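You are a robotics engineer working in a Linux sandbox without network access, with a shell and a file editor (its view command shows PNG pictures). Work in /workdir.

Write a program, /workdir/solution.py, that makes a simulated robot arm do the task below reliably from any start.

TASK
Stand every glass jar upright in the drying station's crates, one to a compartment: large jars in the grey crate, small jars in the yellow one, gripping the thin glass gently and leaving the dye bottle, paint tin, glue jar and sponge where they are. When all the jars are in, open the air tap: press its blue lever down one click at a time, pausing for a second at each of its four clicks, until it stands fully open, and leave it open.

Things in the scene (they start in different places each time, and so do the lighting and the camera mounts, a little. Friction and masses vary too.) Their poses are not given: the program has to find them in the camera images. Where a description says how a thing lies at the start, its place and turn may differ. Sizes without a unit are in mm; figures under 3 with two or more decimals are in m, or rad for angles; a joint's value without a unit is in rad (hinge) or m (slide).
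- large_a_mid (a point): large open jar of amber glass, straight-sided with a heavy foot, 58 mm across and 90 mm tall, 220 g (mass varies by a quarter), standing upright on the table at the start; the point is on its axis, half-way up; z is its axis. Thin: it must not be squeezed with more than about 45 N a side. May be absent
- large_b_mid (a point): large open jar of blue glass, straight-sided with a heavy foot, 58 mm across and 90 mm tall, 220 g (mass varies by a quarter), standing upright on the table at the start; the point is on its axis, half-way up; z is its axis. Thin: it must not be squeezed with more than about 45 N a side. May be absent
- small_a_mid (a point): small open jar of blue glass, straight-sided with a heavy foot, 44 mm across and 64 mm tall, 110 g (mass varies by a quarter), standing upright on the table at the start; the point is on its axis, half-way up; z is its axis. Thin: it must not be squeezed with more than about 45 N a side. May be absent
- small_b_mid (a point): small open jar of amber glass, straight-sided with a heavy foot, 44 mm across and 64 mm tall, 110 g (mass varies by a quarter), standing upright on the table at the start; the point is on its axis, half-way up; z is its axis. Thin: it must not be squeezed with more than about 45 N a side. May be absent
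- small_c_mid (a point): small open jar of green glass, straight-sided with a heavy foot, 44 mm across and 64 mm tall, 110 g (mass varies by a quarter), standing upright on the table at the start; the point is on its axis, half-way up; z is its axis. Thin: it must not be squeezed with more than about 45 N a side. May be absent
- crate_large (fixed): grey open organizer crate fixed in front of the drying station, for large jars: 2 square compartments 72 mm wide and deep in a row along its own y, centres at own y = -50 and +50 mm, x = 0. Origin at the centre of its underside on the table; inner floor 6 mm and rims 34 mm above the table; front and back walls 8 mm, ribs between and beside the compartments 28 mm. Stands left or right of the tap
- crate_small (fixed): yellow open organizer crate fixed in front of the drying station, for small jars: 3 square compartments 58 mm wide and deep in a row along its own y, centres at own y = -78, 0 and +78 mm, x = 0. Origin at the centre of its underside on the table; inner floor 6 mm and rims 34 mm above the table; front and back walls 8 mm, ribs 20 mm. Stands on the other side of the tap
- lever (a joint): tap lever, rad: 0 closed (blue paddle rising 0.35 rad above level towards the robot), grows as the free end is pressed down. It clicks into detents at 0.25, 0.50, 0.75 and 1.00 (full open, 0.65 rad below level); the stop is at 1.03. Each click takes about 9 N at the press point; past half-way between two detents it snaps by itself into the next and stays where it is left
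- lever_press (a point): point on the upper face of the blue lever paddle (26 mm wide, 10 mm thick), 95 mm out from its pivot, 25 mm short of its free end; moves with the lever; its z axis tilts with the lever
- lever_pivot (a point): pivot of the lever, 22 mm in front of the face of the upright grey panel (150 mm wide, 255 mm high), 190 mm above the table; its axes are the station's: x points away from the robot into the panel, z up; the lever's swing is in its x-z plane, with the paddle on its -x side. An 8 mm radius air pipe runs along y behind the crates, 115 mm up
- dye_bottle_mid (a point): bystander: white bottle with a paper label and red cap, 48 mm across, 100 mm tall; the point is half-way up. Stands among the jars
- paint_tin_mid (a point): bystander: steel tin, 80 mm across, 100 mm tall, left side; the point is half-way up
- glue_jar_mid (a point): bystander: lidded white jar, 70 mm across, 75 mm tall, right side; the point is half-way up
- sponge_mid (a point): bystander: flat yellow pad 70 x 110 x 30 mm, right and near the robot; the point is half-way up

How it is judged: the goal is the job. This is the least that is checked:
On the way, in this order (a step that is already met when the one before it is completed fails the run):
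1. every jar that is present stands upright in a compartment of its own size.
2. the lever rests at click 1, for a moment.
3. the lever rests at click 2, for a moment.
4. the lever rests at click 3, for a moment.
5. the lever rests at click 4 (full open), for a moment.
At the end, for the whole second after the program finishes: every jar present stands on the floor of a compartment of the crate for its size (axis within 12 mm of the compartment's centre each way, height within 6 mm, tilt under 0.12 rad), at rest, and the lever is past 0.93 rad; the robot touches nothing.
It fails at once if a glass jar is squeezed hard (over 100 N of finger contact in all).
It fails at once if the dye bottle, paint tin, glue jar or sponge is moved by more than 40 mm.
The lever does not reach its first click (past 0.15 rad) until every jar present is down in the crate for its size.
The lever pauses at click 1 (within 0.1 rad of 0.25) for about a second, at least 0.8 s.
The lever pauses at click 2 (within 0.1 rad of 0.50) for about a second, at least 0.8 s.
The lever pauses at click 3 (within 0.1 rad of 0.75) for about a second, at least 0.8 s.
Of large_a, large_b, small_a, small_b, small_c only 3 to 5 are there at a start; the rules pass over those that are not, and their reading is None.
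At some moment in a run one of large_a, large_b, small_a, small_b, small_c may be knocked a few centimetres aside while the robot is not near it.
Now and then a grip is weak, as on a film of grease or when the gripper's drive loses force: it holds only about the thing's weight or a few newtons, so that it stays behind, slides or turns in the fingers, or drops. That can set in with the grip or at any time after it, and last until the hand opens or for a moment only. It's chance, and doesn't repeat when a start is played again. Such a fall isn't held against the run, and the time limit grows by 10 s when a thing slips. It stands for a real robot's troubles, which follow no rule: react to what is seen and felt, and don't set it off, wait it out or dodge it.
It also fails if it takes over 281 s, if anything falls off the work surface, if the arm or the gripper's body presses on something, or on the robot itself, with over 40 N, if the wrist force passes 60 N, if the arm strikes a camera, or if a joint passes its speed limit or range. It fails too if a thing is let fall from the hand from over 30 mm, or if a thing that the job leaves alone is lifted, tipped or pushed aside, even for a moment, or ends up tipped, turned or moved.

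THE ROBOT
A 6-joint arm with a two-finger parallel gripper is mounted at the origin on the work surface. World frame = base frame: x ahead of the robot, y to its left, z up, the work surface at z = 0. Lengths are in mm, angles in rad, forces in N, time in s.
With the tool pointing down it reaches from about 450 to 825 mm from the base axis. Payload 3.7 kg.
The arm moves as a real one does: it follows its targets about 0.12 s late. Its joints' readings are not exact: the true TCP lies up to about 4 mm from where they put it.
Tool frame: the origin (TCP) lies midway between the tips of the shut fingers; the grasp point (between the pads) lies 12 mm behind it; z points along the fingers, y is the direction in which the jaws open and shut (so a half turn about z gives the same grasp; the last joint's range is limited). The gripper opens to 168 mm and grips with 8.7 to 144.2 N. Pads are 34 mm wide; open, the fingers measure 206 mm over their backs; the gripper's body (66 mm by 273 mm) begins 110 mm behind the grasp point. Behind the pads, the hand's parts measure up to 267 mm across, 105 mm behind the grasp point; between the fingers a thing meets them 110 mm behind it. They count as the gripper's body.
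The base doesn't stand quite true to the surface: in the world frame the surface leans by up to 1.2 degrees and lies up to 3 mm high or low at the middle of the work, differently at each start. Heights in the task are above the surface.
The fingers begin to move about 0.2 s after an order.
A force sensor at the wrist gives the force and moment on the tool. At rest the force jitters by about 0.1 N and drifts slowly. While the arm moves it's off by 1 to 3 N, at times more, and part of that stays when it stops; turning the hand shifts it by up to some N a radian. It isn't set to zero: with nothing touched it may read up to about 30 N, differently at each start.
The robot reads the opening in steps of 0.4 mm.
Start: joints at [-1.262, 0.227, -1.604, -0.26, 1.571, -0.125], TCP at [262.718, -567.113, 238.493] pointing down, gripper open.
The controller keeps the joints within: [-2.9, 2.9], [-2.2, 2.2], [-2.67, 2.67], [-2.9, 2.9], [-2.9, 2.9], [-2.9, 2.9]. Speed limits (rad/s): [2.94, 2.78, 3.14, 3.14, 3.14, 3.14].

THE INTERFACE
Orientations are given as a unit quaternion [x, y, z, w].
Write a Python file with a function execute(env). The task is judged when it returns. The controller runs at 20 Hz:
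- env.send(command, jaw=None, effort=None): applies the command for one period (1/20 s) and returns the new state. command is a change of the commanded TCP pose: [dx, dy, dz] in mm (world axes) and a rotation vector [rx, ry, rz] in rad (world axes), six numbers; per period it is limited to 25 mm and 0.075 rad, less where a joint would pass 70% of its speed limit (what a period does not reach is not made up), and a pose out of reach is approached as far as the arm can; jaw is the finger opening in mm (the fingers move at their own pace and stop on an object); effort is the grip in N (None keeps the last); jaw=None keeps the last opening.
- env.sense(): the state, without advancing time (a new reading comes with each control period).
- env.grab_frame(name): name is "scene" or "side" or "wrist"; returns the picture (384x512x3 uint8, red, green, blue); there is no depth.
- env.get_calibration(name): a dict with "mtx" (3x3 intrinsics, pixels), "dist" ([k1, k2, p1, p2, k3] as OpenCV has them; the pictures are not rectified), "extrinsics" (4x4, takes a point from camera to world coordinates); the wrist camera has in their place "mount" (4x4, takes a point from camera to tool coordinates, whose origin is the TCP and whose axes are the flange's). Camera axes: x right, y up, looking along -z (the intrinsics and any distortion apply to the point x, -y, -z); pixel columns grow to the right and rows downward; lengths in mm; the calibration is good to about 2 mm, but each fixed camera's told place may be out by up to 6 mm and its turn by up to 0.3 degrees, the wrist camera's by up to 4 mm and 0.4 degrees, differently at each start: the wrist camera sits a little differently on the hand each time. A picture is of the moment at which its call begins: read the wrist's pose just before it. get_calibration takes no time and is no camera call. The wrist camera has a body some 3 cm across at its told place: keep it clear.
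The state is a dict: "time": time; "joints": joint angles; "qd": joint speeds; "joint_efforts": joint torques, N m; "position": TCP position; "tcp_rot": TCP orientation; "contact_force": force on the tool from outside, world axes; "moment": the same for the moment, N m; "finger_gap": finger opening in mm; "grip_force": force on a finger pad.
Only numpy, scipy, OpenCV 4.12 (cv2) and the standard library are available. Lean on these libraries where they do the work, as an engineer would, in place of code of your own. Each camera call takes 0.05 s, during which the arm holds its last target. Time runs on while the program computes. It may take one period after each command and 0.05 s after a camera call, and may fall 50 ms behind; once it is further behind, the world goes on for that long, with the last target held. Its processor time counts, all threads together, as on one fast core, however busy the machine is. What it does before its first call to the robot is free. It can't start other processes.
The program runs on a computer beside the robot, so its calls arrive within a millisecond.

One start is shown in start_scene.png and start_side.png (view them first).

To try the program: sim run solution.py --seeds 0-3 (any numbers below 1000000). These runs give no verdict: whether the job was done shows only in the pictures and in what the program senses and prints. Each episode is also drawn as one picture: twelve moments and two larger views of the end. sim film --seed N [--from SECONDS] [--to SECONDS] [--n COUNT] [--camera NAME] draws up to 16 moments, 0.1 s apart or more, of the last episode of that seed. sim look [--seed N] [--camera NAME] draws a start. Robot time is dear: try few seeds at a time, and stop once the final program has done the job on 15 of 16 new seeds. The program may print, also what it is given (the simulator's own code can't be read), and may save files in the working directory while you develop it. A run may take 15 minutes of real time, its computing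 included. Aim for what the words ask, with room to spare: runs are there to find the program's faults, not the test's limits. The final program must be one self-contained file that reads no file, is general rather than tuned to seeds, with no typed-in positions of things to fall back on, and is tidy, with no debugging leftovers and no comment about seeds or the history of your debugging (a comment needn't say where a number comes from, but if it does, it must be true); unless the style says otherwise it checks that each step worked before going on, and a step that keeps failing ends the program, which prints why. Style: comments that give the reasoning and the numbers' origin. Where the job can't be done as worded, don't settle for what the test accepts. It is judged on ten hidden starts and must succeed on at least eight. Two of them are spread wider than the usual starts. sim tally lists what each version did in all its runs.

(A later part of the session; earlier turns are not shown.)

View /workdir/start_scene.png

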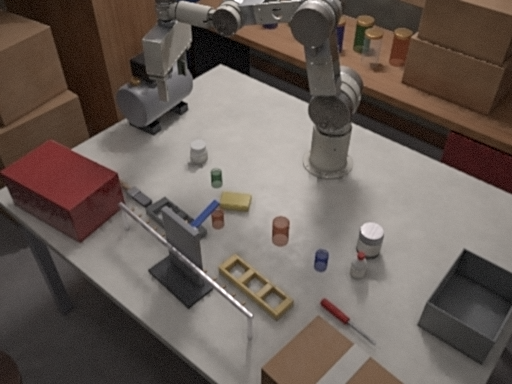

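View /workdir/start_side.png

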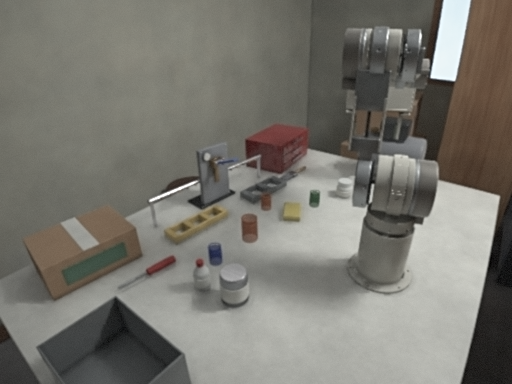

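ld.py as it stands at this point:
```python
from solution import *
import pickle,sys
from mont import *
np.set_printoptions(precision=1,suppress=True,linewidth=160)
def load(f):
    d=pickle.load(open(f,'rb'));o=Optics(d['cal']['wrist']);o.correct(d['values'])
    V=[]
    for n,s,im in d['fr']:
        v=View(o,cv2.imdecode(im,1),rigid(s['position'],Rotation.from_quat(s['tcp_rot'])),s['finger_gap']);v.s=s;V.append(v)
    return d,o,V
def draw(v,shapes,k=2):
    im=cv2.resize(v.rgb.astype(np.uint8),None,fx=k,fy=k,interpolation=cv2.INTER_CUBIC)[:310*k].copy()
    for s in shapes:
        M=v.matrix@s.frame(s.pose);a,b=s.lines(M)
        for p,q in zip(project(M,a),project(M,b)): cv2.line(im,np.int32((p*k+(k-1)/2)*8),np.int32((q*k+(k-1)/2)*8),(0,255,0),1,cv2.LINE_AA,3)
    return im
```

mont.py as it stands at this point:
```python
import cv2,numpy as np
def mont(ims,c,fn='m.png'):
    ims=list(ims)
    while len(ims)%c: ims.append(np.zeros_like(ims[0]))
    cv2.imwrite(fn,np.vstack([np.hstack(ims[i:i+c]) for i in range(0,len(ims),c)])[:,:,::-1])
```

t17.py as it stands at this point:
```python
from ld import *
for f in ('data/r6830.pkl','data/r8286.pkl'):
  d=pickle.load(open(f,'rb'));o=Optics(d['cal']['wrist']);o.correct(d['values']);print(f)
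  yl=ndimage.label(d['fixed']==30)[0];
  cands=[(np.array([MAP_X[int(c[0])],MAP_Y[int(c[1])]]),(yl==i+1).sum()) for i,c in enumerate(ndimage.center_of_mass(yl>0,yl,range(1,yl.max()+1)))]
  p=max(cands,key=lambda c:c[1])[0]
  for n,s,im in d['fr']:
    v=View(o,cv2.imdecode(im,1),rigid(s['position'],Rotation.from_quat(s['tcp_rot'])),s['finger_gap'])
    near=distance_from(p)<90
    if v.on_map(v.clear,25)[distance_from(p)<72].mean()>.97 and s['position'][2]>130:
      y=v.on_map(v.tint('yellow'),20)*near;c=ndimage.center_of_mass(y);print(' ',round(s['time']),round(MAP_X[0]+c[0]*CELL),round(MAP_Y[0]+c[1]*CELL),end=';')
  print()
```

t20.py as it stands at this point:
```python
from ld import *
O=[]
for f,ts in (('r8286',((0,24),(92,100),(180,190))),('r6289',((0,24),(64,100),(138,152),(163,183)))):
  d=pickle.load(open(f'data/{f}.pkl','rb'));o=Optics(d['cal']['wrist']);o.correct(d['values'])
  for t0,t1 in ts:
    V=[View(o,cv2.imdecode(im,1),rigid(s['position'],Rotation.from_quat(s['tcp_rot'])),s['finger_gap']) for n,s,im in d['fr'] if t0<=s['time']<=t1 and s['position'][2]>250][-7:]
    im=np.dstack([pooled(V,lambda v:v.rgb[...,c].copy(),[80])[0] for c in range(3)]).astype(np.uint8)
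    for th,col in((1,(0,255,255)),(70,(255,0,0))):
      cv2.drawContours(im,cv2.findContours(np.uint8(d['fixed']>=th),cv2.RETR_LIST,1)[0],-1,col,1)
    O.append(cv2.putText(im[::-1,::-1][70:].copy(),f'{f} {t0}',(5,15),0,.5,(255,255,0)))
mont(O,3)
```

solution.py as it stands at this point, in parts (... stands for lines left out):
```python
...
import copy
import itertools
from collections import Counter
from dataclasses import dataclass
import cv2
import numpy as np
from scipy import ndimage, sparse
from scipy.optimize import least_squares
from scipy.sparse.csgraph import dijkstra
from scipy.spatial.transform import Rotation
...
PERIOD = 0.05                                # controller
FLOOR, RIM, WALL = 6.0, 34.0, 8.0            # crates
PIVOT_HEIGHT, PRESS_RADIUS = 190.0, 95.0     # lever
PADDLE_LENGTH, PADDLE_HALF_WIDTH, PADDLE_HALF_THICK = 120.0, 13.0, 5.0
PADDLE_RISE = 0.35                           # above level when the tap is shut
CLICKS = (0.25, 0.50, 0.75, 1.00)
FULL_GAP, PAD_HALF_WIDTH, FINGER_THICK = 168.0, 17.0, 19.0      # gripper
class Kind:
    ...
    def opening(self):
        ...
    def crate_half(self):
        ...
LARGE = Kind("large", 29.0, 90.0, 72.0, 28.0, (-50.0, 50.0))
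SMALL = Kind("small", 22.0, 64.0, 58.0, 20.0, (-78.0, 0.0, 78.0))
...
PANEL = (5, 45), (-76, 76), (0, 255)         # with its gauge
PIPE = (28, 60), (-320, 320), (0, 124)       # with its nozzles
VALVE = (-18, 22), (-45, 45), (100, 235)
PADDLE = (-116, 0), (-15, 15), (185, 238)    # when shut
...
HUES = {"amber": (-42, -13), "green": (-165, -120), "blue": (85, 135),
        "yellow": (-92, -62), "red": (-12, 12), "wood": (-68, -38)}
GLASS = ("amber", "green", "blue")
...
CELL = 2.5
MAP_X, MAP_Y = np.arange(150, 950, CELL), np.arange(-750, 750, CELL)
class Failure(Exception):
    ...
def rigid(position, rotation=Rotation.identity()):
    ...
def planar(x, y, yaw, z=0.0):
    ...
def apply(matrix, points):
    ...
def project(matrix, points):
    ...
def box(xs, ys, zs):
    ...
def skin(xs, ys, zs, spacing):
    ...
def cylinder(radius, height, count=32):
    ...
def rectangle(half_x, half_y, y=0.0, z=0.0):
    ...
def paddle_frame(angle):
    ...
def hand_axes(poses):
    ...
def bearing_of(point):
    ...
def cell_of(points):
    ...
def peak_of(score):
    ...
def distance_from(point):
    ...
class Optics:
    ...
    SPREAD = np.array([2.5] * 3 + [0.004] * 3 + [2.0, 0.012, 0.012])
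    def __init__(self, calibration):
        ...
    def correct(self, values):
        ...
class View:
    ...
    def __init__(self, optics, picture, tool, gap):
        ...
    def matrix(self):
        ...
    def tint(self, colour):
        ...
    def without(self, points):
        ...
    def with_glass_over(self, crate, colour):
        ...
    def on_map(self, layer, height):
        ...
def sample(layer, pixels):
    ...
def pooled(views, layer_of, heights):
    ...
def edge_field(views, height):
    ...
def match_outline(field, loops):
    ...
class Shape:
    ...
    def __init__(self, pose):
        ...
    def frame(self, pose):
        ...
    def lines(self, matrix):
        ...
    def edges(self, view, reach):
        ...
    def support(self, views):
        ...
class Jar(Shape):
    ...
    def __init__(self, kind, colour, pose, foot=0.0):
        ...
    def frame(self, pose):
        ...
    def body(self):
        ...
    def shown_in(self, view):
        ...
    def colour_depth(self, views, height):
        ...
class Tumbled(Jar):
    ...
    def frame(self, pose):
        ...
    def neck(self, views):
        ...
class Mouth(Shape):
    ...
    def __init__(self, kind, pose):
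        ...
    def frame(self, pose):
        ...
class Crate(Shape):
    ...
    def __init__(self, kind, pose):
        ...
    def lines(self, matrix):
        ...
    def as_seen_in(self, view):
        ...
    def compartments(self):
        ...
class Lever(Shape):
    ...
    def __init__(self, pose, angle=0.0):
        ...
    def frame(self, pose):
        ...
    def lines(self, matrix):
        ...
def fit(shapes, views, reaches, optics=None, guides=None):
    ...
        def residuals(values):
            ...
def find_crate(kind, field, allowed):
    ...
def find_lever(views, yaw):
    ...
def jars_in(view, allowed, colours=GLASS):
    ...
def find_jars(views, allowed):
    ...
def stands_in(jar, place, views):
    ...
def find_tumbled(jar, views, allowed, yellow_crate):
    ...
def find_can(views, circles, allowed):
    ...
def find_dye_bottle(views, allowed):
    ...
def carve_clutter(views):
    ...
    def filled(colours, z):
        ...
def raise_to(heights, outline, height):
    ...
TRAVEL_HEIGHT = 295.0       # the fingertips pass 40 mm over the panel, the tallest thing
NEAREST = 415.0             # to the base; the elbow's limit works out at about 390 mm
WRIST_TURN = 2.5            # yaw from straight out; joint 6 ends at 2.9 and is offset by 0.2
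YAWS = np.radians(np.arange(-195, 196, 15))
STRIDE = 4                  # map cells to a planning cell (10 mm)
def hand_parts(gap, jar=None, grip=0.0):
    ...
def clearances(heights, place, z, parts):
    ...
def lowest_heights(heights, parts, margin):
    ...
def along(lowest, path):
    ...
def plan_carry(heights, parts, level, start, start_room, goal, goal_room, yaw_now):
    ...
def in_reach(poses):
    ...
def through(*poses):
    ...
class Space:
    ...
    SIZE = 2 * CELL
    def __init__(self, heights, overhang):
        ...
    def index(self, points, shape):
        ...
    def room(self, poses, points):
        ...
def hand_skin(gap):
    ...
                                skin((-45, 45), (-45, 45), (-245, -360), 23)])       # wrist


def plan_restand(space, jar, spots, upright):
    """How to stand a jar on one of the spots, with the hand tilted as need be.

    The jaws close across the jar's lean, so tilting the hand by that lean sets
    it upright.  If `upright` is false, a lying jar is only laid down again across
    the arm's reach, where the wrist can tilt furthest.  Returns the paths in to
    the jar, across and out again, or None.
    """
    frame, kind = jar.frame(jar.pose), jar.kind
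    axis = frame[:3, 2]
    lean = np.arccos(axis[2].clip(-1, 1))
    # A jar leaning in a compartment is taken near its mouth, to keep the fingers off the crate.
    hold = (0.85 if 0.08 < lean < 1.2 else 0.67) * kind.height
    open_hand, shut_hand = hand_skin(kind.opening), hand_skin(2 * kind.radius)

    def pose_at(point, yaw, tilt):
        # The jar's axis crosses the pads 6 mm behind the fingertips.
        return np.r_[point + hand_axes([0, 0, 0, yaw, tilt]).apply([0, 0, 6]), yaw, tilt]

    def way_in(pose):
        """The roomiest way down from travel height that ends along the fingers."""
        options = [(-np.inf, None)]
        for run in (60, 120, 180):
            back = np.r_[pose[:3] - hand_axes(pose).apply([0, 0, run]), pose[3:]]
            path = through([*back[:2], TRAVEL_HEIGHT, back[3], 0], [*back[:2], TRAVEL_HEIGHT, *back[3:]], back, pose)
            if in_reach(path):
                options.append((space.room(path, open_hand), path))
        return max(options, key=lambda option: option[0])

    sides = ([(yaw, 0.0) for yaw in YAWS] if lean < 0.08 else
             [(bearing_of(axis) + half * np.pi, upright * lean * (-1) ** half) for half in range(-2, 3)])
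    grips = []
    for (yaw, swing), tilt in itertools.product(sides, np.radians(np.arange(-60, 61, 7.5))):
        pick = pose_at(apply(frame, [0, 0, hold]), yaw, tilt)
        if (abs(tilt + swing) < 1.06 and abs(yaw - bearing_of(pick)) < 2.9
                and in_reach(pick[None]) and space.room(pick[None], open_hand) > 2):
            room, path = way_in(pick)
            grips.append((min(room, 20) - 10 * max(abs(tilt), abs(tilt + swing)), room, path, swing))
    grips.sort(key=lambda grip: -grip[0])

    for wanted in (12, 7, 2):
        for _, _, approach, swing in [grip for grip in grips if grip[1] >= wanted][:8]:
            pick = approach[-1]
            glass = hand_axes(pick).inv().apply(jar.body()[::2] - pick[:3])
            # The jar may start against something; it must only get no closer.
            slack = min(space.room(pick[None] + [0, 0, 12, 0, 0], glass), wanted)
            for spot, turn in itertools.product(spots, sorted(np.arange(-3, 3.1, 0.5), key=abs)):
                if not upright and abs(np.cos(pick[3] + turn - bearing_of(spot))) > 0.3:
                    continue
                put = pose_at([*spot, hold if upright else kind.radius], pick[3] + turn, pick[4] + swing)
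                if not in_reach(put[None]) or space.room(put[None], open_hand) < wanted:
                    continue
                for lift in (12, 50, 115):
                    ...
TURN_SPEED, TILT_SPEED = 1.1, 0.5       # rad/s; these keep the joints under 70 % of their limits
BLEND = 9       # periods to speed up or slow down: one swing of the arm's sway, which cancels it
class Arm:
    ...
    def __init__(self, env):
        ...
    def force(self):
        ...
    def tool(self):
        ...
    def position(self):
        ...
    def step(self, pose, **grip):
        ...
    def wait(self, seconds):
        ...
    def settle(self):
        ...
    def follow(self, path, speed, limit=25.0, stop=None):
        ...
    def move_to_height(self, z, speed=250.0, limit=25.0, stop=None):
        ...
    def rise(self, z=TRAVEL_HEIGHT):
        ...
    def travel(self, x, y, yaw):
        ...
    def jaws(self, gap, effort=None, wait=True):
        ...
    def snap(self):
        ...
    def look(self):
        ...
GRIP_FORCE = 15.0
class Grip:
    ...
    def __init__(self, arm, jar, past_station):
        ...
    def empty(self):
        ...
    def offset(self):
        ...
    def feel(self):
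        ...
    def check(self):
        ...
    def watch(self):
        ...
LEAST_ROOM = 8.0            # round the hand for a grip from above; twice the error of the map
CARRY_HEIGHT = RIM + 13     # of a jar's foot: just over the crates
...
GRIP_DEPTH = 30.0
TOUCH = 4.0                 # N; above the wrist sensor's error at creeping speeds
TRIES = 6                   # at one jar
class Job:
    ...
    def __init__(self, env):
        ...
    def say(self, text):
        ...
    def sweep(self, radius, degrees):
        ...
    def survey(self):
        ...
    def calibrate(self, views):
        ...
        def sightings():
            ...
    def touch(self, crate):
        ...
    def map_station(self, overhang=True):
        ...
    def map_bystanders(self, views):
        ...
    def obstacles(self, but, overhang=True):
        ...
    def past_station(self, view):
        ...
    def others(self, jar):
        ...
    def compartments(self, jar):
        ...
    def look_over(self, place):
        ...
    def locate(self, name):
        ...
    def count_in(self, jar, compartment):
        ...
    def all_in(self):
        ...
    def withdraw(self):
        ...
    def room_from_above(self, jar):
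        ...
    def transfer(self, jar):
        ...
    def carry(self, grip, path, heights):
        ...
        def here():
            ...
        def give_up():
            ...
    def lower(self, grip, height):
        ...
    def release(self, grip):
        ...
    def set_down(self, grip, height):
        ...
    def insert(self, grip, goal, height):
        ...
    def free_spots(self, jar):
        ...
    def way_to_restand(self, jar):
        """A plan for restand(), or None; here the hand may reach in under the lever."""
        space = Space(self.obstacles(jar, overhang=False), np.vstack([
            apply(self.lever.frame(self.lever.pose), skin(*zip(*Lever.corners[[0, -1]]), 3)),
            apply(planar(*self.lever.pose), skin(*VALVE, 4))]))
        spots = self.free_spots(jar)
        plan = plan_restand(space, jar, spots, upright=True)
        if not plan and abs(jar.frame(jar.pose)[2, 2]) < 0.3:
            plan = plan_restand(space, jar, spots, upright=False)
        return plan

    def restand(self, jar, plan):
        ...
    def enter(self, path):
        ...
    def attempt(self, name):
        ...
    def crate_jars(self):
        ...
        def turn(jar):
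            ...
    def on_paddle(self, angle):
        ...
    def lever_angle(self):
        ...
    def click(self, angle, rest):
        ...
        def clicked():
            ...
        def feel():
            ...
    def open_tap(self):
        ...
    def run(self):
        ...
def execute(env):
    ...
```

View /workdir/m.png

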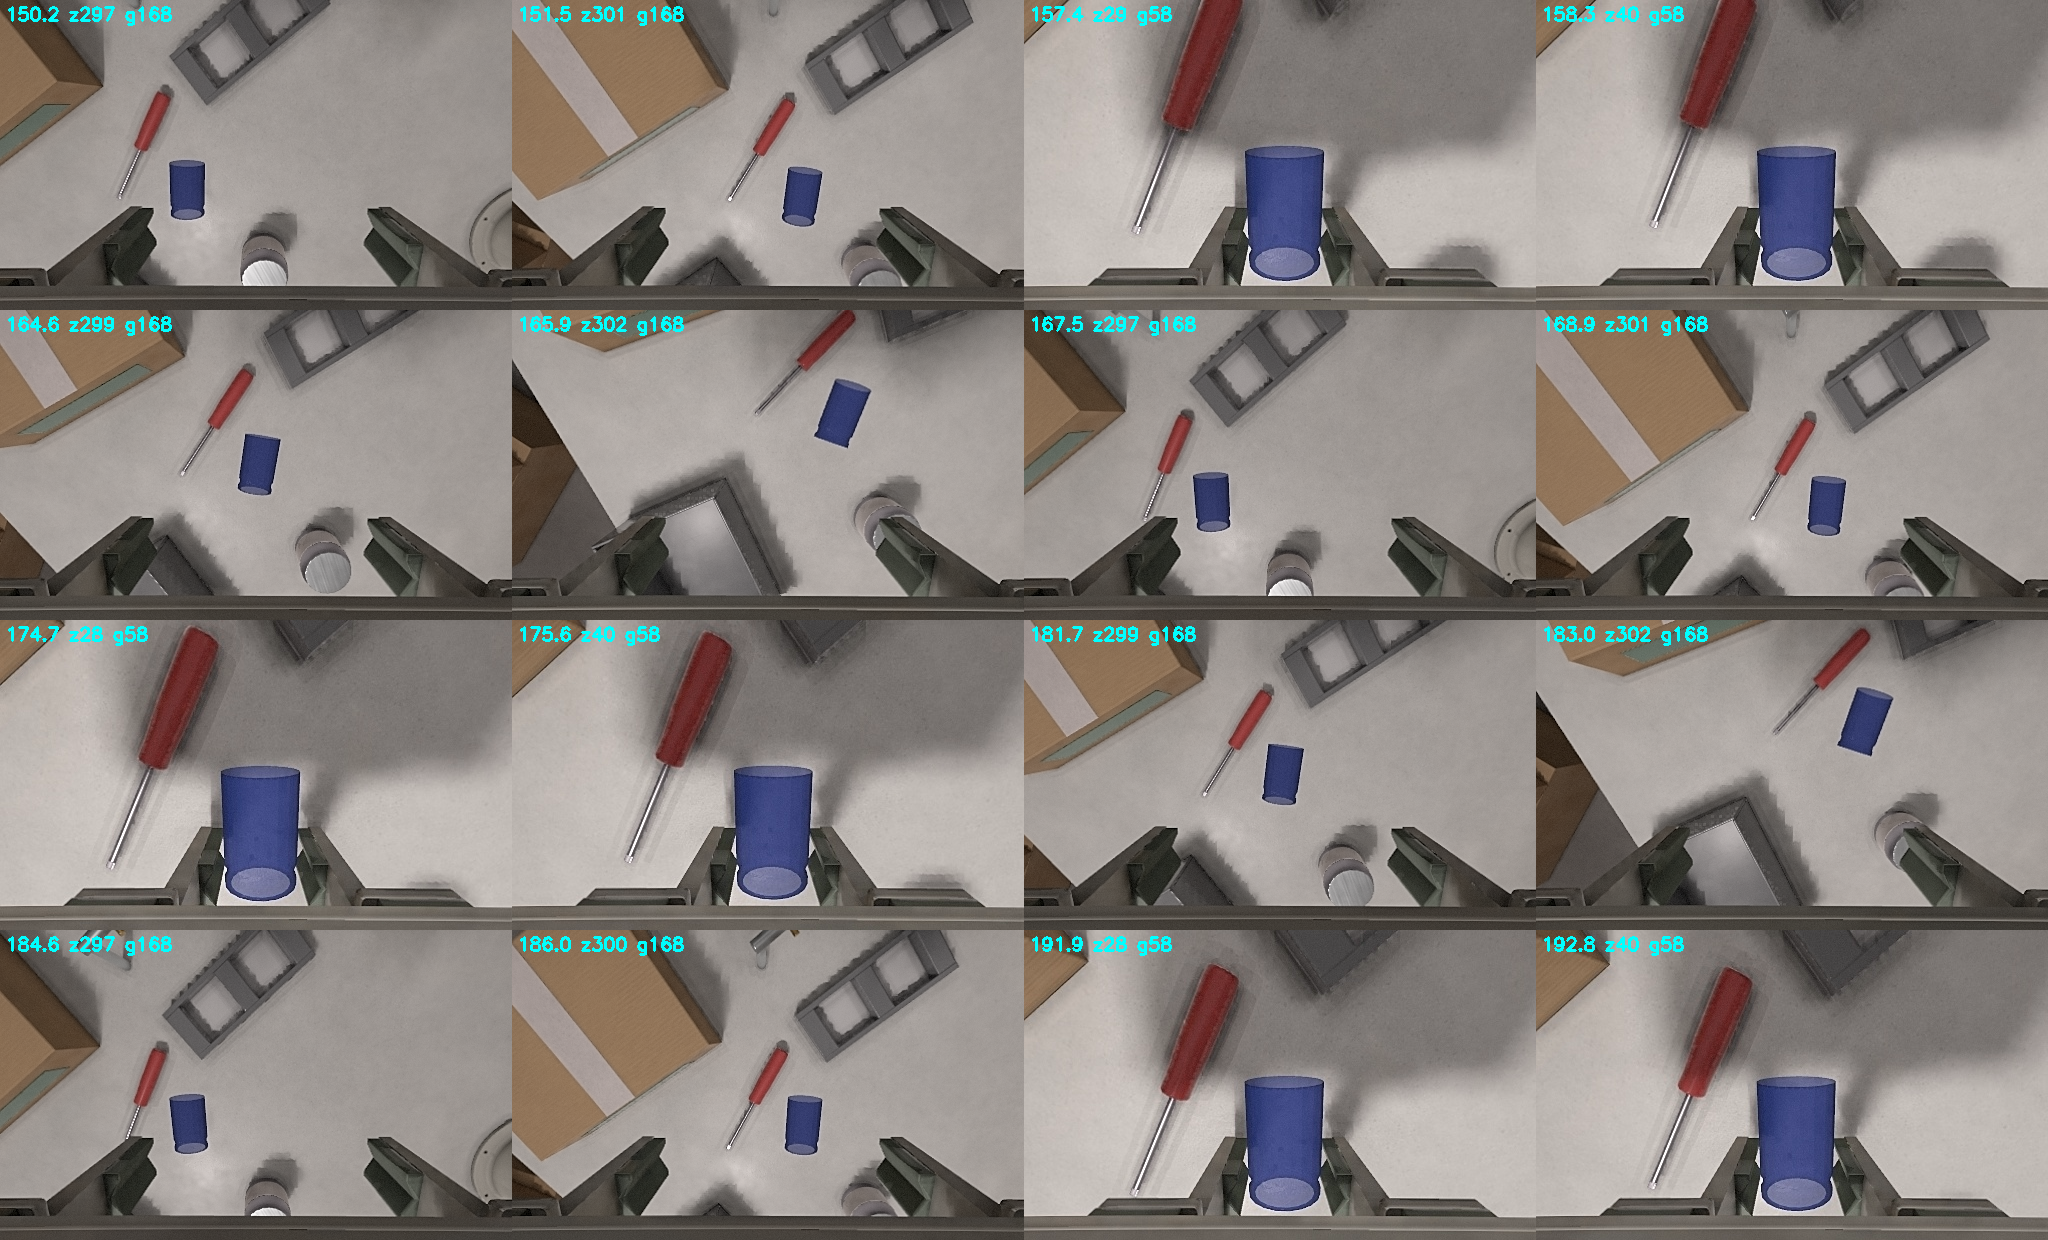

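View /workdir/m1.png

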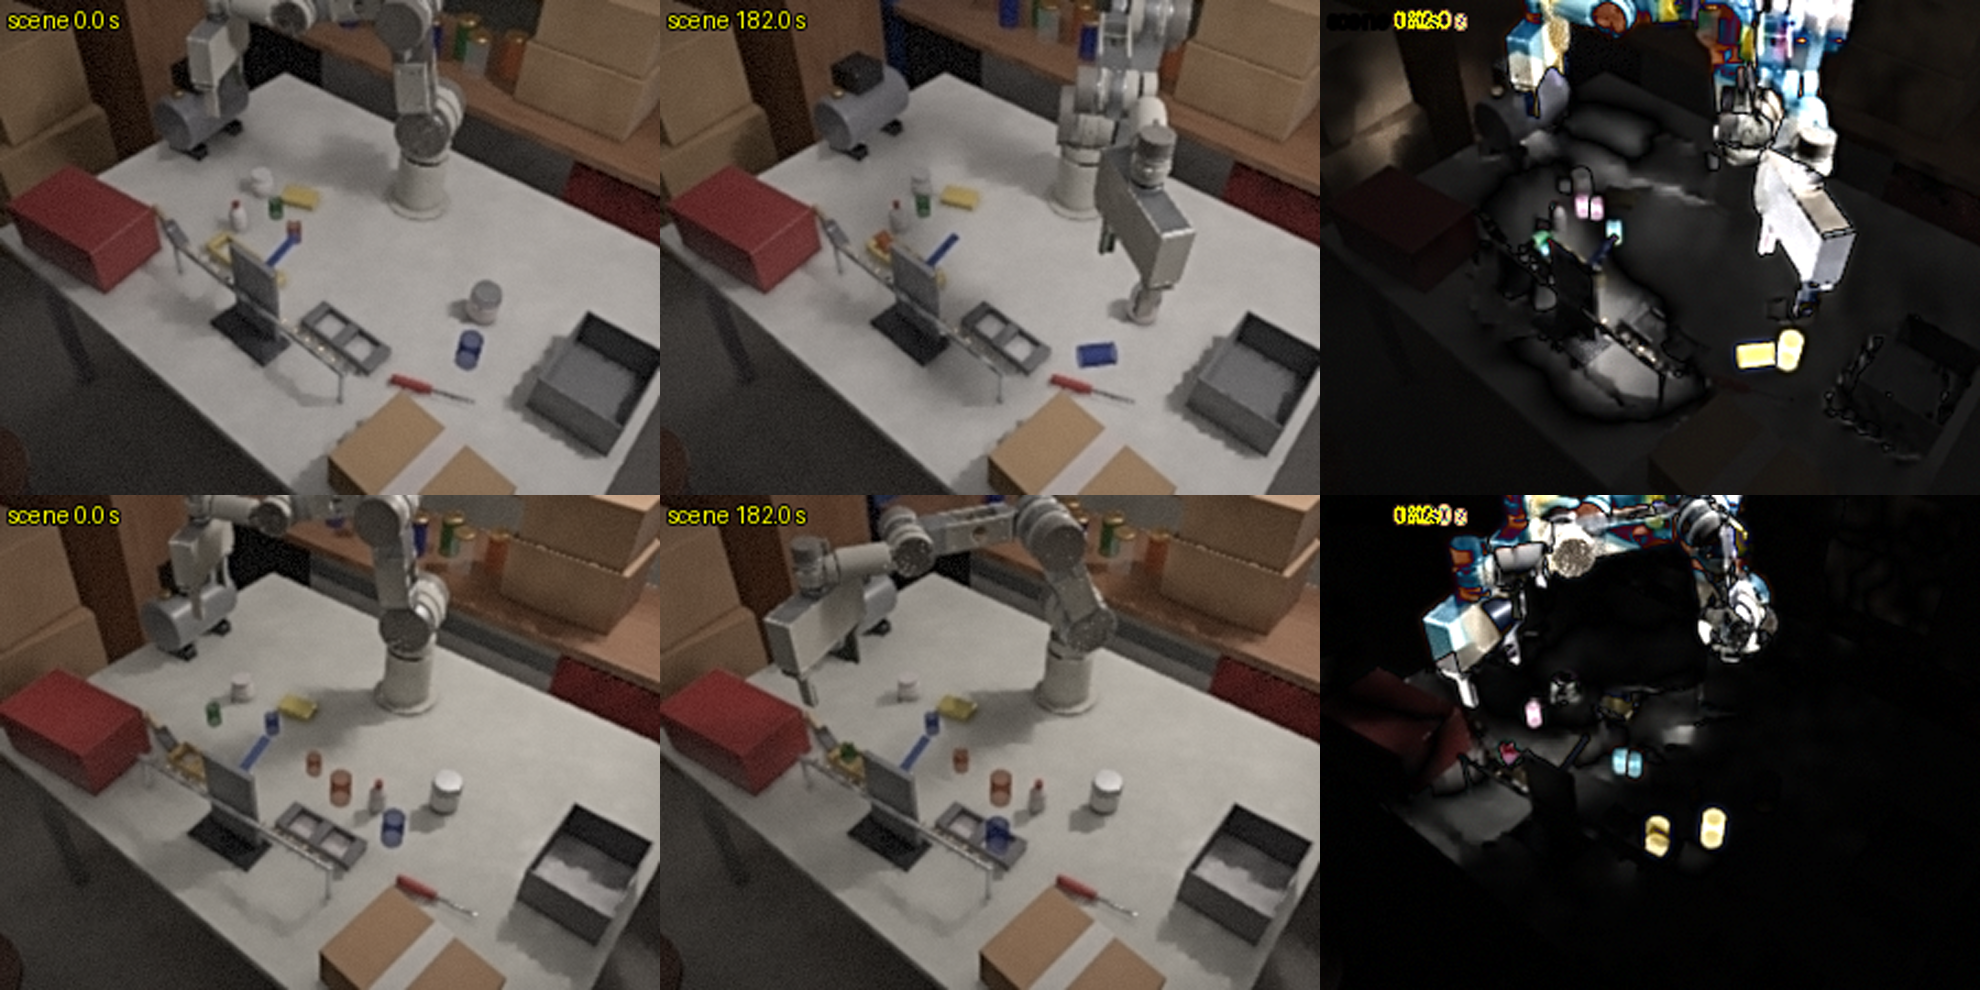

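```bash
cd /workdir && cat > t21.py <<'E'
from ld import *
d=pickle.load(open('data/r6289.pkl','rb'));o=Optics(d['cal']['wrist']);o.correct(d['values'])
al=(distance_from((310,-385))<70)
for n,s,im in d['fr']:
  v=View(o,cv2.imdecode(im,1),rigid(s['position'],Rotation.from_quat(s['tcp_rot'])),s['finger_gap'])
  if v.on_map(v.clear,75)[distance_from((310,-385))<40].mean()>.9 and s['position'][2]>130: print(round(s['time'],1),find_can([v,v],((75,29),),al))
for s in d['log']:
  if 150<s['time']<164 and round(s['time']*20)%8==0: print(round(s['time'],1),np.array(s['position']),Rotation.from_quat(s['tcp_rot']).as_euler('ZYX')[:2]*57.3,np.array(s['contact_force']),round(s['finger_gap']))
E
python t21.py; sim film --seed 103 --from 152 --to 163 --n 16 --camera scene
```

```text
1.6 [ 332.5 -392.5]
16.4 [ 332.5 -390. ]
17.7 [ 330. -390.]
45.4 [ 332.5 -390. ]
140.2 [ 315. -380.]
141.4 [ 315.  -377.5]
143.1 [ 315. -380.]
144.3 [ 315. -380.]
164.5 [ 315. -380.]
166.7 [ 317.5 -380. ]
181.3 [ 315. -380.]
150.0 [ 454.2 -391.6   62.3] [-128.2   30.1] [ 0.9 -0.6  5.9] 66
150.4 [ 463.  -380.6   39.1] [-128.2   30.1] [ 0.8 -0.5  6.4] 66
150.8 [ 470.1 -371.    18.2] [-128.2   30.1] [ 1.  -0.   5.2] 66
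151.2 [ 471.6 -369.9   15.1] [-128.2   30.1] [ 0.9 -0.3  5.6] 66
151.6 [ 471.6 -369.9   15.1] [-128.2   30.1] [ 0.8 -0.6  6.6] 44
152.0 [ 471.3 -369.3   15.5] [-128.2   30.1] [ 0.9 -0.2  4. ] 44
152.4 [ 471.5 -369.8   26.2] [-128.2   30.1] [ 1.  -0.3  5.1] 44
152.8 [ 471.4 -369.4   27.1] [-128.2   30.1] [ 1.1 -0.3  4.3] 44
153.2 [ 471.  -371.3   46.9] [-127.7   29.2] [-0.5 -0.4  5.3] 44
153.6 [ 473.5 -370.2   49.1] [-120.7   19. ] [ 1.  -0.4  4.9] 44
154.0 [ 474.7 -369.8   49.2] [-113.3    8.2] [ 0.9 -0.6  4.8] 44
154.4 [ 476.2 -369.7   50.3] [-106.    -2.6] [ 1.3 -0.4  5.3] 44
154.8 [ 477.5 -369.5   50.5] [-98.7 -13.5] [ 1.  -0.3  5.3] 44
155.2 [ 478.9 -369.1   50.7] [-91.4 -24.3] [ 0.8 -0.5  5.3] 44
155.6 [ 480.1 -368.6   50.6] [-84.2 -35.1] [ 1.1 -0.5  4.7] 44
156.0 [ 480.3 -367.6   49. ] [-76.8 -45.8] [1.1 0.3 5.3] 44
156.4 [ 479.6 -366.8   45.8] [-71.4 -53.4] [1.4 0.5 4.7] 44
156.8 [ 479.9 -367.3   48.7] [-71.  -54.3] [1.2 0.1 5. ] 44
157.2 [ 479.2 -367.3   44.7] [-71.  -54.2] [1.2 0.2 5.1] 44
157.6 [ 479.2 -367.4   43. ] [-71.  -54.3] [1.2 0.2 5.3] 44
158.0 [ 479.1 -367.4   39.2] [-71.  -54.2] [1.5 0.1 4.8] 44
158.4 [ 479.1 -367.8   36.9] [-71.1 -54.4] [ 1.7  1.1 10.5] 44
158.8 [ 479.  -367.9   37.5] [-71.  -54.3] [1.2 0.1 6. ] 66
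159.2 [ 478.  -365.8   36.9] [-71.  -54.2] [ 1.6 -1.2  5. ] 66
159.6 [ 466.1 -329.8   63.8] [-70.9 -54.2] [0.1 0.3 5.3] 66
160.0 [ 450.3 -283.8   99.4] [-70.9 -54.2] [1.3 0.9 5.6] 66
160.4 [ 447.7 -274.4  154.5] [-70.8 -54.2] [1.7 0.3 5.6] 66
160.8 [ 447.5 -274.6  214.3] [-70.8 -54.2] [1.2 0.9 6. ] 66
161.2 [ 447.4 -274.7  274.5] [-70.9 -54.3] [1.8 0.1 6.2] 66
161.6 [ 446.9 -274.7  292.1] [-70.8 -46.2] [ 0.6 -0.1  6. ] 66
162.0 [ 446.8 -274.8  291.6] [-70.9 -34.8] [ 1.5 -0.6  5.8] 66
162.4 [ 446.7 -274.8  291.1] [-70.8 -23.3] [1.4 0.5 6.2] 66
162.8 [ 446.7 -274.8  291.4] [-70.8 -11.9] [ 1.7 -0.4  5.7] 66
163.2 [ 446.6 -275.4  290.7] [-70.9  -1.9] [ 1.3 -0.   5.8] 66
163.6 [ 451.3 -284.3  293.2] [-71.3  -0.1] [0.5 2.7 6.9] 76
picture: /workdir/pics/part_7_103.png
```

```bash
cd /workdir && python - <<'E'
s=open('solution.py').read()
def r(a,b):
    global s
    assert s.count(a)==1,(s.count(a),a)
    s=s.replace(a,b)
r('''    it upright.  If `upright` is false, a lying jar is only laid down again across
    the arm's reach, where the wrist can tilt furthest.  Returns the paths in to
    the jar, across and out again, or None.
''','''    it upright.  If `upright` is false, a lying jar is only laid down again, where
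    the hand has the room and reach to take it with half that tilt.  Returns the
    paths in to the jar, across and out again, or None.
''')
r('''    def way_in(pose):
''','''    def possible(pose, wanted):
        return in_reach(pose[None]) and space.room(pose[None], open_hand) >= wanted

    def way_in(pose):
''')
r("upright * lean * (-1) ** half) for","lean * (-1) ** half) for")
r('''    for (yaw, swing), tilt in itertools.product(sides, np.radians(np.arange(-60, 61, 7.5))):
        pick = pose_at(apply(frame, [0, 0, hold]), yaw, tilt)
        if (abs(tilt + swing) < 1.06 and abs(yaw - bearing_of(pick)) < 2.9
                and in_reach(pick[None]) and space.room(pick[None], open_hand) > 2):
            room, path = way_in(pick)
            grips.append((min(room, 20) - 10 * max(abs(tilt), abs(tilt + swing)), room, path, swing))
''','''    for (yaw, swing), tilt in itertools.product(sides, np.radians(np.arange(-60, 61, 7.5))):
        pick = pose_at(apply(frame, [0, 0, hold]), yaw, tilt)
        steepest = max(abs(tilt), abs(tilt + upright * swing))
        if steepest < 1.06 and abs(yaw - bearing_of(pick)) < 2.9 and possible(pick, 2):
            room, path = way_in(pick)
            grips.append((min(room, 20) - 10 * steepest, room, path, swing))
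''')
r('''                if not upright and abs(np.cos(pick[3] + turn - bearing_of(spot))) > 0.3:
                    continue
                put = pose_at([*spot, hold if upright else kind.radius], pick[3] + turn, pick[4] + swing)
                if not in_reach(put[None]) or space.room(put[None], open_hand) < wanted:
                    continue
''','''                point, yaw = [*spot, hold if upright else kind.radius], pick[3] + turn
                put = pose_at(point, yaw, pick[4] + upright * swing)
                if not (possible(put, wanted) and (upright or possible(pose_at(point, yaw, -swing / 2), 15))):
                    continue
''')
open('solution.py','w').write(s)
E
cat > t22.py <<'E'
from ld import *
import time,solution as S
d=pickle.load(open('data/r8286.pkl','rb'))
j=Job.__new__(Job);j.lever=Lever(d['lever']);j.crates={k:Crate(k,d['crates'][k.name]) for k in (SMALL,LARGE)};j.bystanders=d['fixed'];j.placed={};j.loose={}
def lying(p,a,k): return Tumbled(k,'blue',[*p,k.radius,-np.sin(a)*np.pi/2,np.cos(a)*np.pi/2])
for k in (LARGE,SMALL):
 for p in ((431,449),(470,200),(450,0),(500,-120)):
  for a in np.radians([135,45,-45,-135,0,180]):
    jar=lying(p,a,k);out=[]
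    for i in range(3):
      t=time.time();pl=j.way_to_restand(jar);t=round(time.time()-t,1)
      if not pl: out.append(('none',t));break
      pick,put=pl[0][-1],pl[2][0];up=abs(put[4]-pick[4])>1
      out.append(('up' if up else 'lay',t,np.round([pick[4],put[4]],1).tolist()))
      if up: break
      T=rigid(put[:3],hand_axes(put))@np.linalg.inv(rigid(pick[:3],hand_axes(pick)))@jar.frame(jar.pose)
      jar=lying(apply(T,[0,0,k.height/2])[:2],bearing_of(T[:3,2]),k)
    print(k.name,p,round(np.degrees(a)),out)
E
OMP_NUM_THREADS=1 python t22.py
cat > t23.py <<'E'
from ld import *
d=pickle.load(open('data/r8286.pkl','rb'));o=Optics(d['cal']['wrist']);o.correct(d['values'])
V=[View(o,cv2.imdecode(im,1),rigid(s['position'],Rotation.from_quat(s['tcp_rot'])),s['finger_gap']) for n,s,im in d['fr'] if (43<s['time']<44 or 94<s['time']<117) and s['position'][2]>250]
m=(MAP_X[:,None]>200)&(MAP_X[:,None]<480)&(MAP_Y>560)
for z in range(60,200,10):
  f=np.abs(edge_field(V,z))*m;print(z,round(float((f**4).sum()),1),end='; ')
E
python t23.py
```

```text
large (431, 449) 135 [('up', 0.7, [0.5, -1.0])]
large (431, 449) 45 [('lay', 0.6, [0.0, 0.0]), ('up', 0.5, [0.5, -1.0])]
large (431, 449) -45 [('up', 0.6, [-0.7, 0.9])]
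large (431, 449) -135 [('up', 0.6, [0.5, -1.0])]
large (431, 449) 0 [('lay', 0.6, [0.0, 0.0]), ('up', 0.6, [-0.7, 0.9])]
large (431, 449) 180 [('up', 0.5, [0.5, -1.0])]
large (470, 200) 135 [('up', 0.6, [0.8, -0.8])]
large (470, 200) 45 [('none', 0.5)]
large (470, 200) -45 [('up', 0.5, [0.5, -1.0])]
large (470, 200) -135 [('lay', 0.6, [0.0, 0.0]), ('up', 0.6, [-0.5, 1.0])]
large (470, 200) 0 [('up', 0.5, [-0.5, 1.0])]
large (470, 200) 180 [('lay', 0.6, [0.0, 0.0]), ('lay', 0.6, [0.0, 0.0]), ('lay', 0.6, [0.0, 0.0])]
large (450, 0) 135 [('lay', 0.6, [0.0, 0.0]), ('up', 0.6, [0.8, -0.8])]
large (450, 0) 45 [('lay', 0.6, [-0.1, -0.1]), ('up', 1.6, [1.0, -0.5])]
large (450, 0) -45 [('lay', 0.5, [0.1, 0.1]), ('up', 4.2, [-0.9, 0.7])]
large (450, 0) -135 [('lay', 0.6, [0.0, 0.0]), ('up', 0.6, [-0.8, 0.8])]
large (450, 0) 0 [('lay', 0.6, [0.1, 0.1]), ('lay', 3.1, [-0.1, -0.1]), ('up', 1.8, [1.0, -0.5])]
large (450, 0) 180 [('none', 0.5)]
large (500, -120) 135 [('none', 0.6)]
large (500, -120) 45 [('none', 0.6)]
large (500, -120) -45 [('none', 0.6)]
large (500, -120) -135 [('none', 0.6)]
large (500, -120) 0 [('none', 0.6)]
large (500, -120) 180 [('lay', 0.6, [0.0, 0.0]), ('up', 0.6, [-0.8, 0.8])]
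small (431, 449) 135 [('none', 2.5)]
small (431, 449) 45 [('none', 2.2)]
small (431, 449) -45 [('up', 0.6, [-0.7, 0.9])]
small (431, 449) -135 [('up', 0.6, [0.5, -1.0])]
small (431, 449) 0 [('none', 2.5)]
small (431, 449) 180 [('up', 0.6, [0.5, -1.0])]
small (470, 200) 135 [('up', 0.6, [0.7, -0.9])]
small (470, 200) 45 [('up', 0.5, [-0.5, 1.0])]
small (470, 200) -45 [('up', 0.6, [0.5, -1.0])]
small (470, 200) -135 [('none', 2.2)]
small (470, 200) 0 [('up', 0.6, [-0.5, 1.0])]
small (470, 200) 180 [('none', 1.8)]
small (450, 0) 135 [('none', 1.5)]
small (450, 0) 45 [('none', 1.0)]
small (450, 0) -45 [('none', 1.3)]
small (450, 0) -135 [('none', 1.2)]
small (450, 0) 0 [('none', 0.6)]
small (450, 0) 180 [('none', 0.5)]
small (500, -120) 135 [('none', 0.6)]
small (500, -120) 45 [('none', 0.5)]
small (500, -120) -45 [('none', 0.6)]
small (500, -120) -135 [('none', 0.5)]
small (500, -120) 0 [('none', 0.5)]
small (500, -120) 180 [('none', 1.0)]
60 1090.5; 70 1091.4; 80 1110.5; 90 1154.5; 100 1199.5; 110 1222.8; 120 1165.5; 130 1128.8; 140 1060.2; 150 1027.6; 160 951.1; 170 909.2; 180 883.9; 190 847.3;
```

```bash
cd /workdir && python - <<'E'
s=open('solution.py').read()
def r(a,b):
    global s
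    assert s.count(a)==1,(s.count(a),a)
    s=s.replace(a,b)
r("-swing / 2), 15)))","-swing / 2), 12)))")
r('''            plan = plan_restand(space, jar, spots, upright=False)
''','''            elsewhere = [spot for spot in spots if np.linalg.norm(spot - jar.pose[:2]) > 60]
            plan = plan_restand(space, jar, elsewhere, upright=False)
''')
open('solution.py','w').write(s)
E
sed -i 's/(450,0),(500,-120)/(450,0),(440,-130)/' t22.py; OMP_NUM_THREADS=1 python t22.py; python -c "
import pickle;d=pickle.load(open('data/r8286.pkl','rb'));print(d['lever'],d['crates'])"
```

```text
large (431, 449) 135 [('up', 0.6, [0.5, -1.0])]
large (431, 449) 45 [('lay', 0.5, [0.0, 0.0]), ('lay', 0.5, [0.0, 0.0]), ('up', 0.5, [-0.7, 0.9])]
large (431, 449) -45 [('up', 0.5, [-0.7, 0.9])]
large (431, 449) -135 [('up', 0.5, [0.5, -1.0])]
large (431, 449) 0 [('lay', 0.6, [0.0, 0.0]), ('up', 0.5, [-0.5, 1.0])]
large (431, 449) 180 [('up', 0.5, [0.5, -1.0])]
large (470, 200) 135 [('up', 0.5, [0.8, -0.8])]
large (470, 200) 45 [('none', 0.5)]
large (470, 200) -45 [('up', 0.5, [0.5, -1.0])]
large (470, 200) -135 [('lay', 0.6, [0.0, 0.0]), ('up', 0.5, [-0.7, 0.9])]
large (470, 200) 0 [('up', 0.5, [-0.5, 1.0])]
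large (470, 200) 180 [('lay', 0.5, [0.0, 0.0]), ('up', 0.5, [0.8, -0.8])]
large (450, 0) 135 [('lay', 0.6, [0.0, 0.0]), ('lay', 4.8, [0.0, 0.0]), ('up', 0.6, [0.8, -0.8])]
large (450, 0) 45 [('lay', 0.6, [-0.1, -0.1]), ('lay', 4.6, [0.0, 0.0]), ('up', 0.6, [0.5, -1.0])]
large (450, 0) -45 [('lay', 0.5, [0.1, 0.1]), ('up', 0.5, [0.8, -0.8])]
large (450, 0) -135 [('lay', 0.5, [0.0, 0.0]), ('up', 0.6, [-0.8, 0.8])]
large (450, 0) 0 [('lay', 0.5, [0.1, 0.1]), ('up', 0.7, [-0.9, 0.7])]
large (450, 0) 180 [('none', 0.6)]
large (440, -130) 135 [('lay', 0.5, [-0.4, -0.4]), ('lay', 0.6, [0.0, 0.0]), ('up', 0.6, [-0.7, 0.9])]
large (440, -130) 45 [('lay', 0.6, [0.0, 0.0]), ('up', 0.6, [0.5, -1.0])]
large (440, -130) -45 [('up', 0.6, [-0.5, 1.0])]
large (440, -130) -135 [('up', 0.7, [-0.5, 1.0])]
large (440, -130) 0 [('lay', 0.7, [0.0, 0.0]), ('up', 2.0, [0.5, -1.0])]
large (440, -130) 180 [('lay', 0.7, [0.0, 0.0]), ('up', 0.6, [0.5, -1.0])]
small (431, 449) 135 [('lay', 0.7, [0.0, 0.0]), ('up', 0.7, [0.7, -0.9])]
small (431, 449) 45 [('lay', 0.6, [0.0, 0.0]), ('lay', 0.6, [0.0, 0.0]), ('up', 0.6, [-0.7, 0.9])]
small (431, 449) -45 [('up', 0.6, [-0.7, 0.9])]
small (431, 449) -135 [('up', 0.5, [0.5, -1.0])]
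small (431, 449) 0 [('lay', 0.6, [0.0, 0.0]), ('up', 0.6, [-0.5, 1.0])]
small (431, 449) 180 [('up', 0.5, [0.5, -1.0])]
small (470, 200) 135 [('up', 0.5, [0.7, -0.9])]
small (470, 200) 45 [('up', 0.5, [-0.5, 1.0])]
small (470, 200) -45 [('up', 0.6, [0.5, -1.0])]
small (470, 200) -135 [('lay', 0.6, [0.0, 0.0]), ('up', 0.6, [-0.5, 1.0])]
small (470, 200) 0 [('up', 0.5, [-0.5, 1.0])]
small (470, 200) 180 [('lay', 0.6, [0.0, 0.0]), ('lay', 0.6, [0.0, 0.0]), ('up', 0.6, [0.7, -0.9])]
small (450, 0) 135 [('lay', 0.6, [0.0, 0.0]), ('up', 0.7, [-0.7, 0.9])]
small (450, 0) 45 [('lay', 0.7, [-0.1, -0.1]), ('lay', 1.1, [-0.1, -0.1]), ('up', 0.8, [1.0, -0.5])]
small (450, 0) -45 [('lay', 0.6, [0.1, 0.1]), ('up', 1.1, [1.0, -0.5])]
small (450, 0) -135 [('lay', 0.7, [0.0, 0.0]), ('lay', 1.6, [0.0, 0.0]), ('up', 0.7, [0.7, -0.9])]
small (450, 0) 0 [('none', 0.5)]
small (450, 0) 180 [('none', 0.6)]
small (440, -130) 135 [('lay', 0.6, [-0.4, -0.4]), ('lay', 0.6, [0.0, 0.0]), ('up', 0.6, [0.7, -0.9])]
small (440, -130) 45 [('lay', 0.6, [0.0, 0.0]), ('up', 0.7, [0.5, -1.0])]
small (440, -130) -45 [('up', 0.7, [-0.5, 1.0])]
small (440, -130) -135 [('lay', 0.6, [0.0, 0.0]), ('up', 0.6, [-0.8, 0.8])]
small (440, -130) 0 [('lay', 0.6, [0.0, 0.0]), ('up', 1.1, [0.5, -1.0])]
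small (440, -130) 180 [('lay', 0.6, [0.0, 0.0]), ('up', 2.0, [1.0, -0.5])]
[ 6.59691582e+02 -1.14591514e+01 -3.97959251e-02] {'small': array([ 5.62734503e+02, -1.91607658e+02, -4.29441659e-02]), 'large': array([ 5.79078895e+02,  1.81801358e+02, -4.40034397e-02])}
```

```bash
cd /workdir && sim run dev2.py --seeds 5 && python - <<'E'
import pickle
from mont import *
O=[]
for f in ('r8286','r6289'):
    d=pickle.load(open(f'data/{f}.pkl','rb'));last=-9
    for n,s,im in d['fr']:
        if s['time']>100 and s['finger_gap']<62:
            if s['time']-last>8:
                O.append(cv2.putText(cv2.resize(cv2.imdecode(im,1)[130:310,170:350],None,fx=2,fy=2,interpolation=cv2.INTER_CUBIC),f"{f} {s['time']:.0f}",(5,20),0,.6,(0,255,255),2))
            last=s['time']
mont(O,5)
E
```

View /workdir/m.png

```text
seed 5: ran (193.38 s, 13.28 s of it while the program computed)
  peaks (forces smoothed over 0.04 s; joint_speed as a share of its limit): {'wrist_N': 48.86, 'joint_speed': 0.44}
  printed:
      41.1 s  found: large blue jar, small amber jar, small green jar
    tip large blue jar [429.21 445.27] [-0.07  1.  ] 109.82941318244399
      62.5 s  the small green jar is 39 mm from where it was
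    slid out: stopped at 35.77777777777777 33.745
    the small amber jar did not come up firmly
     104.0 s  the small amber jar stands in its crate
     124.4 s  moved the large blue jar to free table
     135.4 s  the fingers met something beside the large blue jar
     149.1 s  the fingers met something beside the large blue jar
     163.1 s  the fingers met something beside the large blue jar
     176.9 s  the fingers met something beside the large blue jar
     190.9 s  the fingers met something beside the large blue jar
     191.7 s  stopped: the large blue jar is not in its crate after 6 tries
    /workdir/data/r8286.pkl [-0.54  2.16 -1.05  0.46 -0.61  3.5  -1.07 17.4   4.22] -2.8863700920564987
seed 5 drawn, picture: /workdir/pics/film_40_5.png
1 run
```

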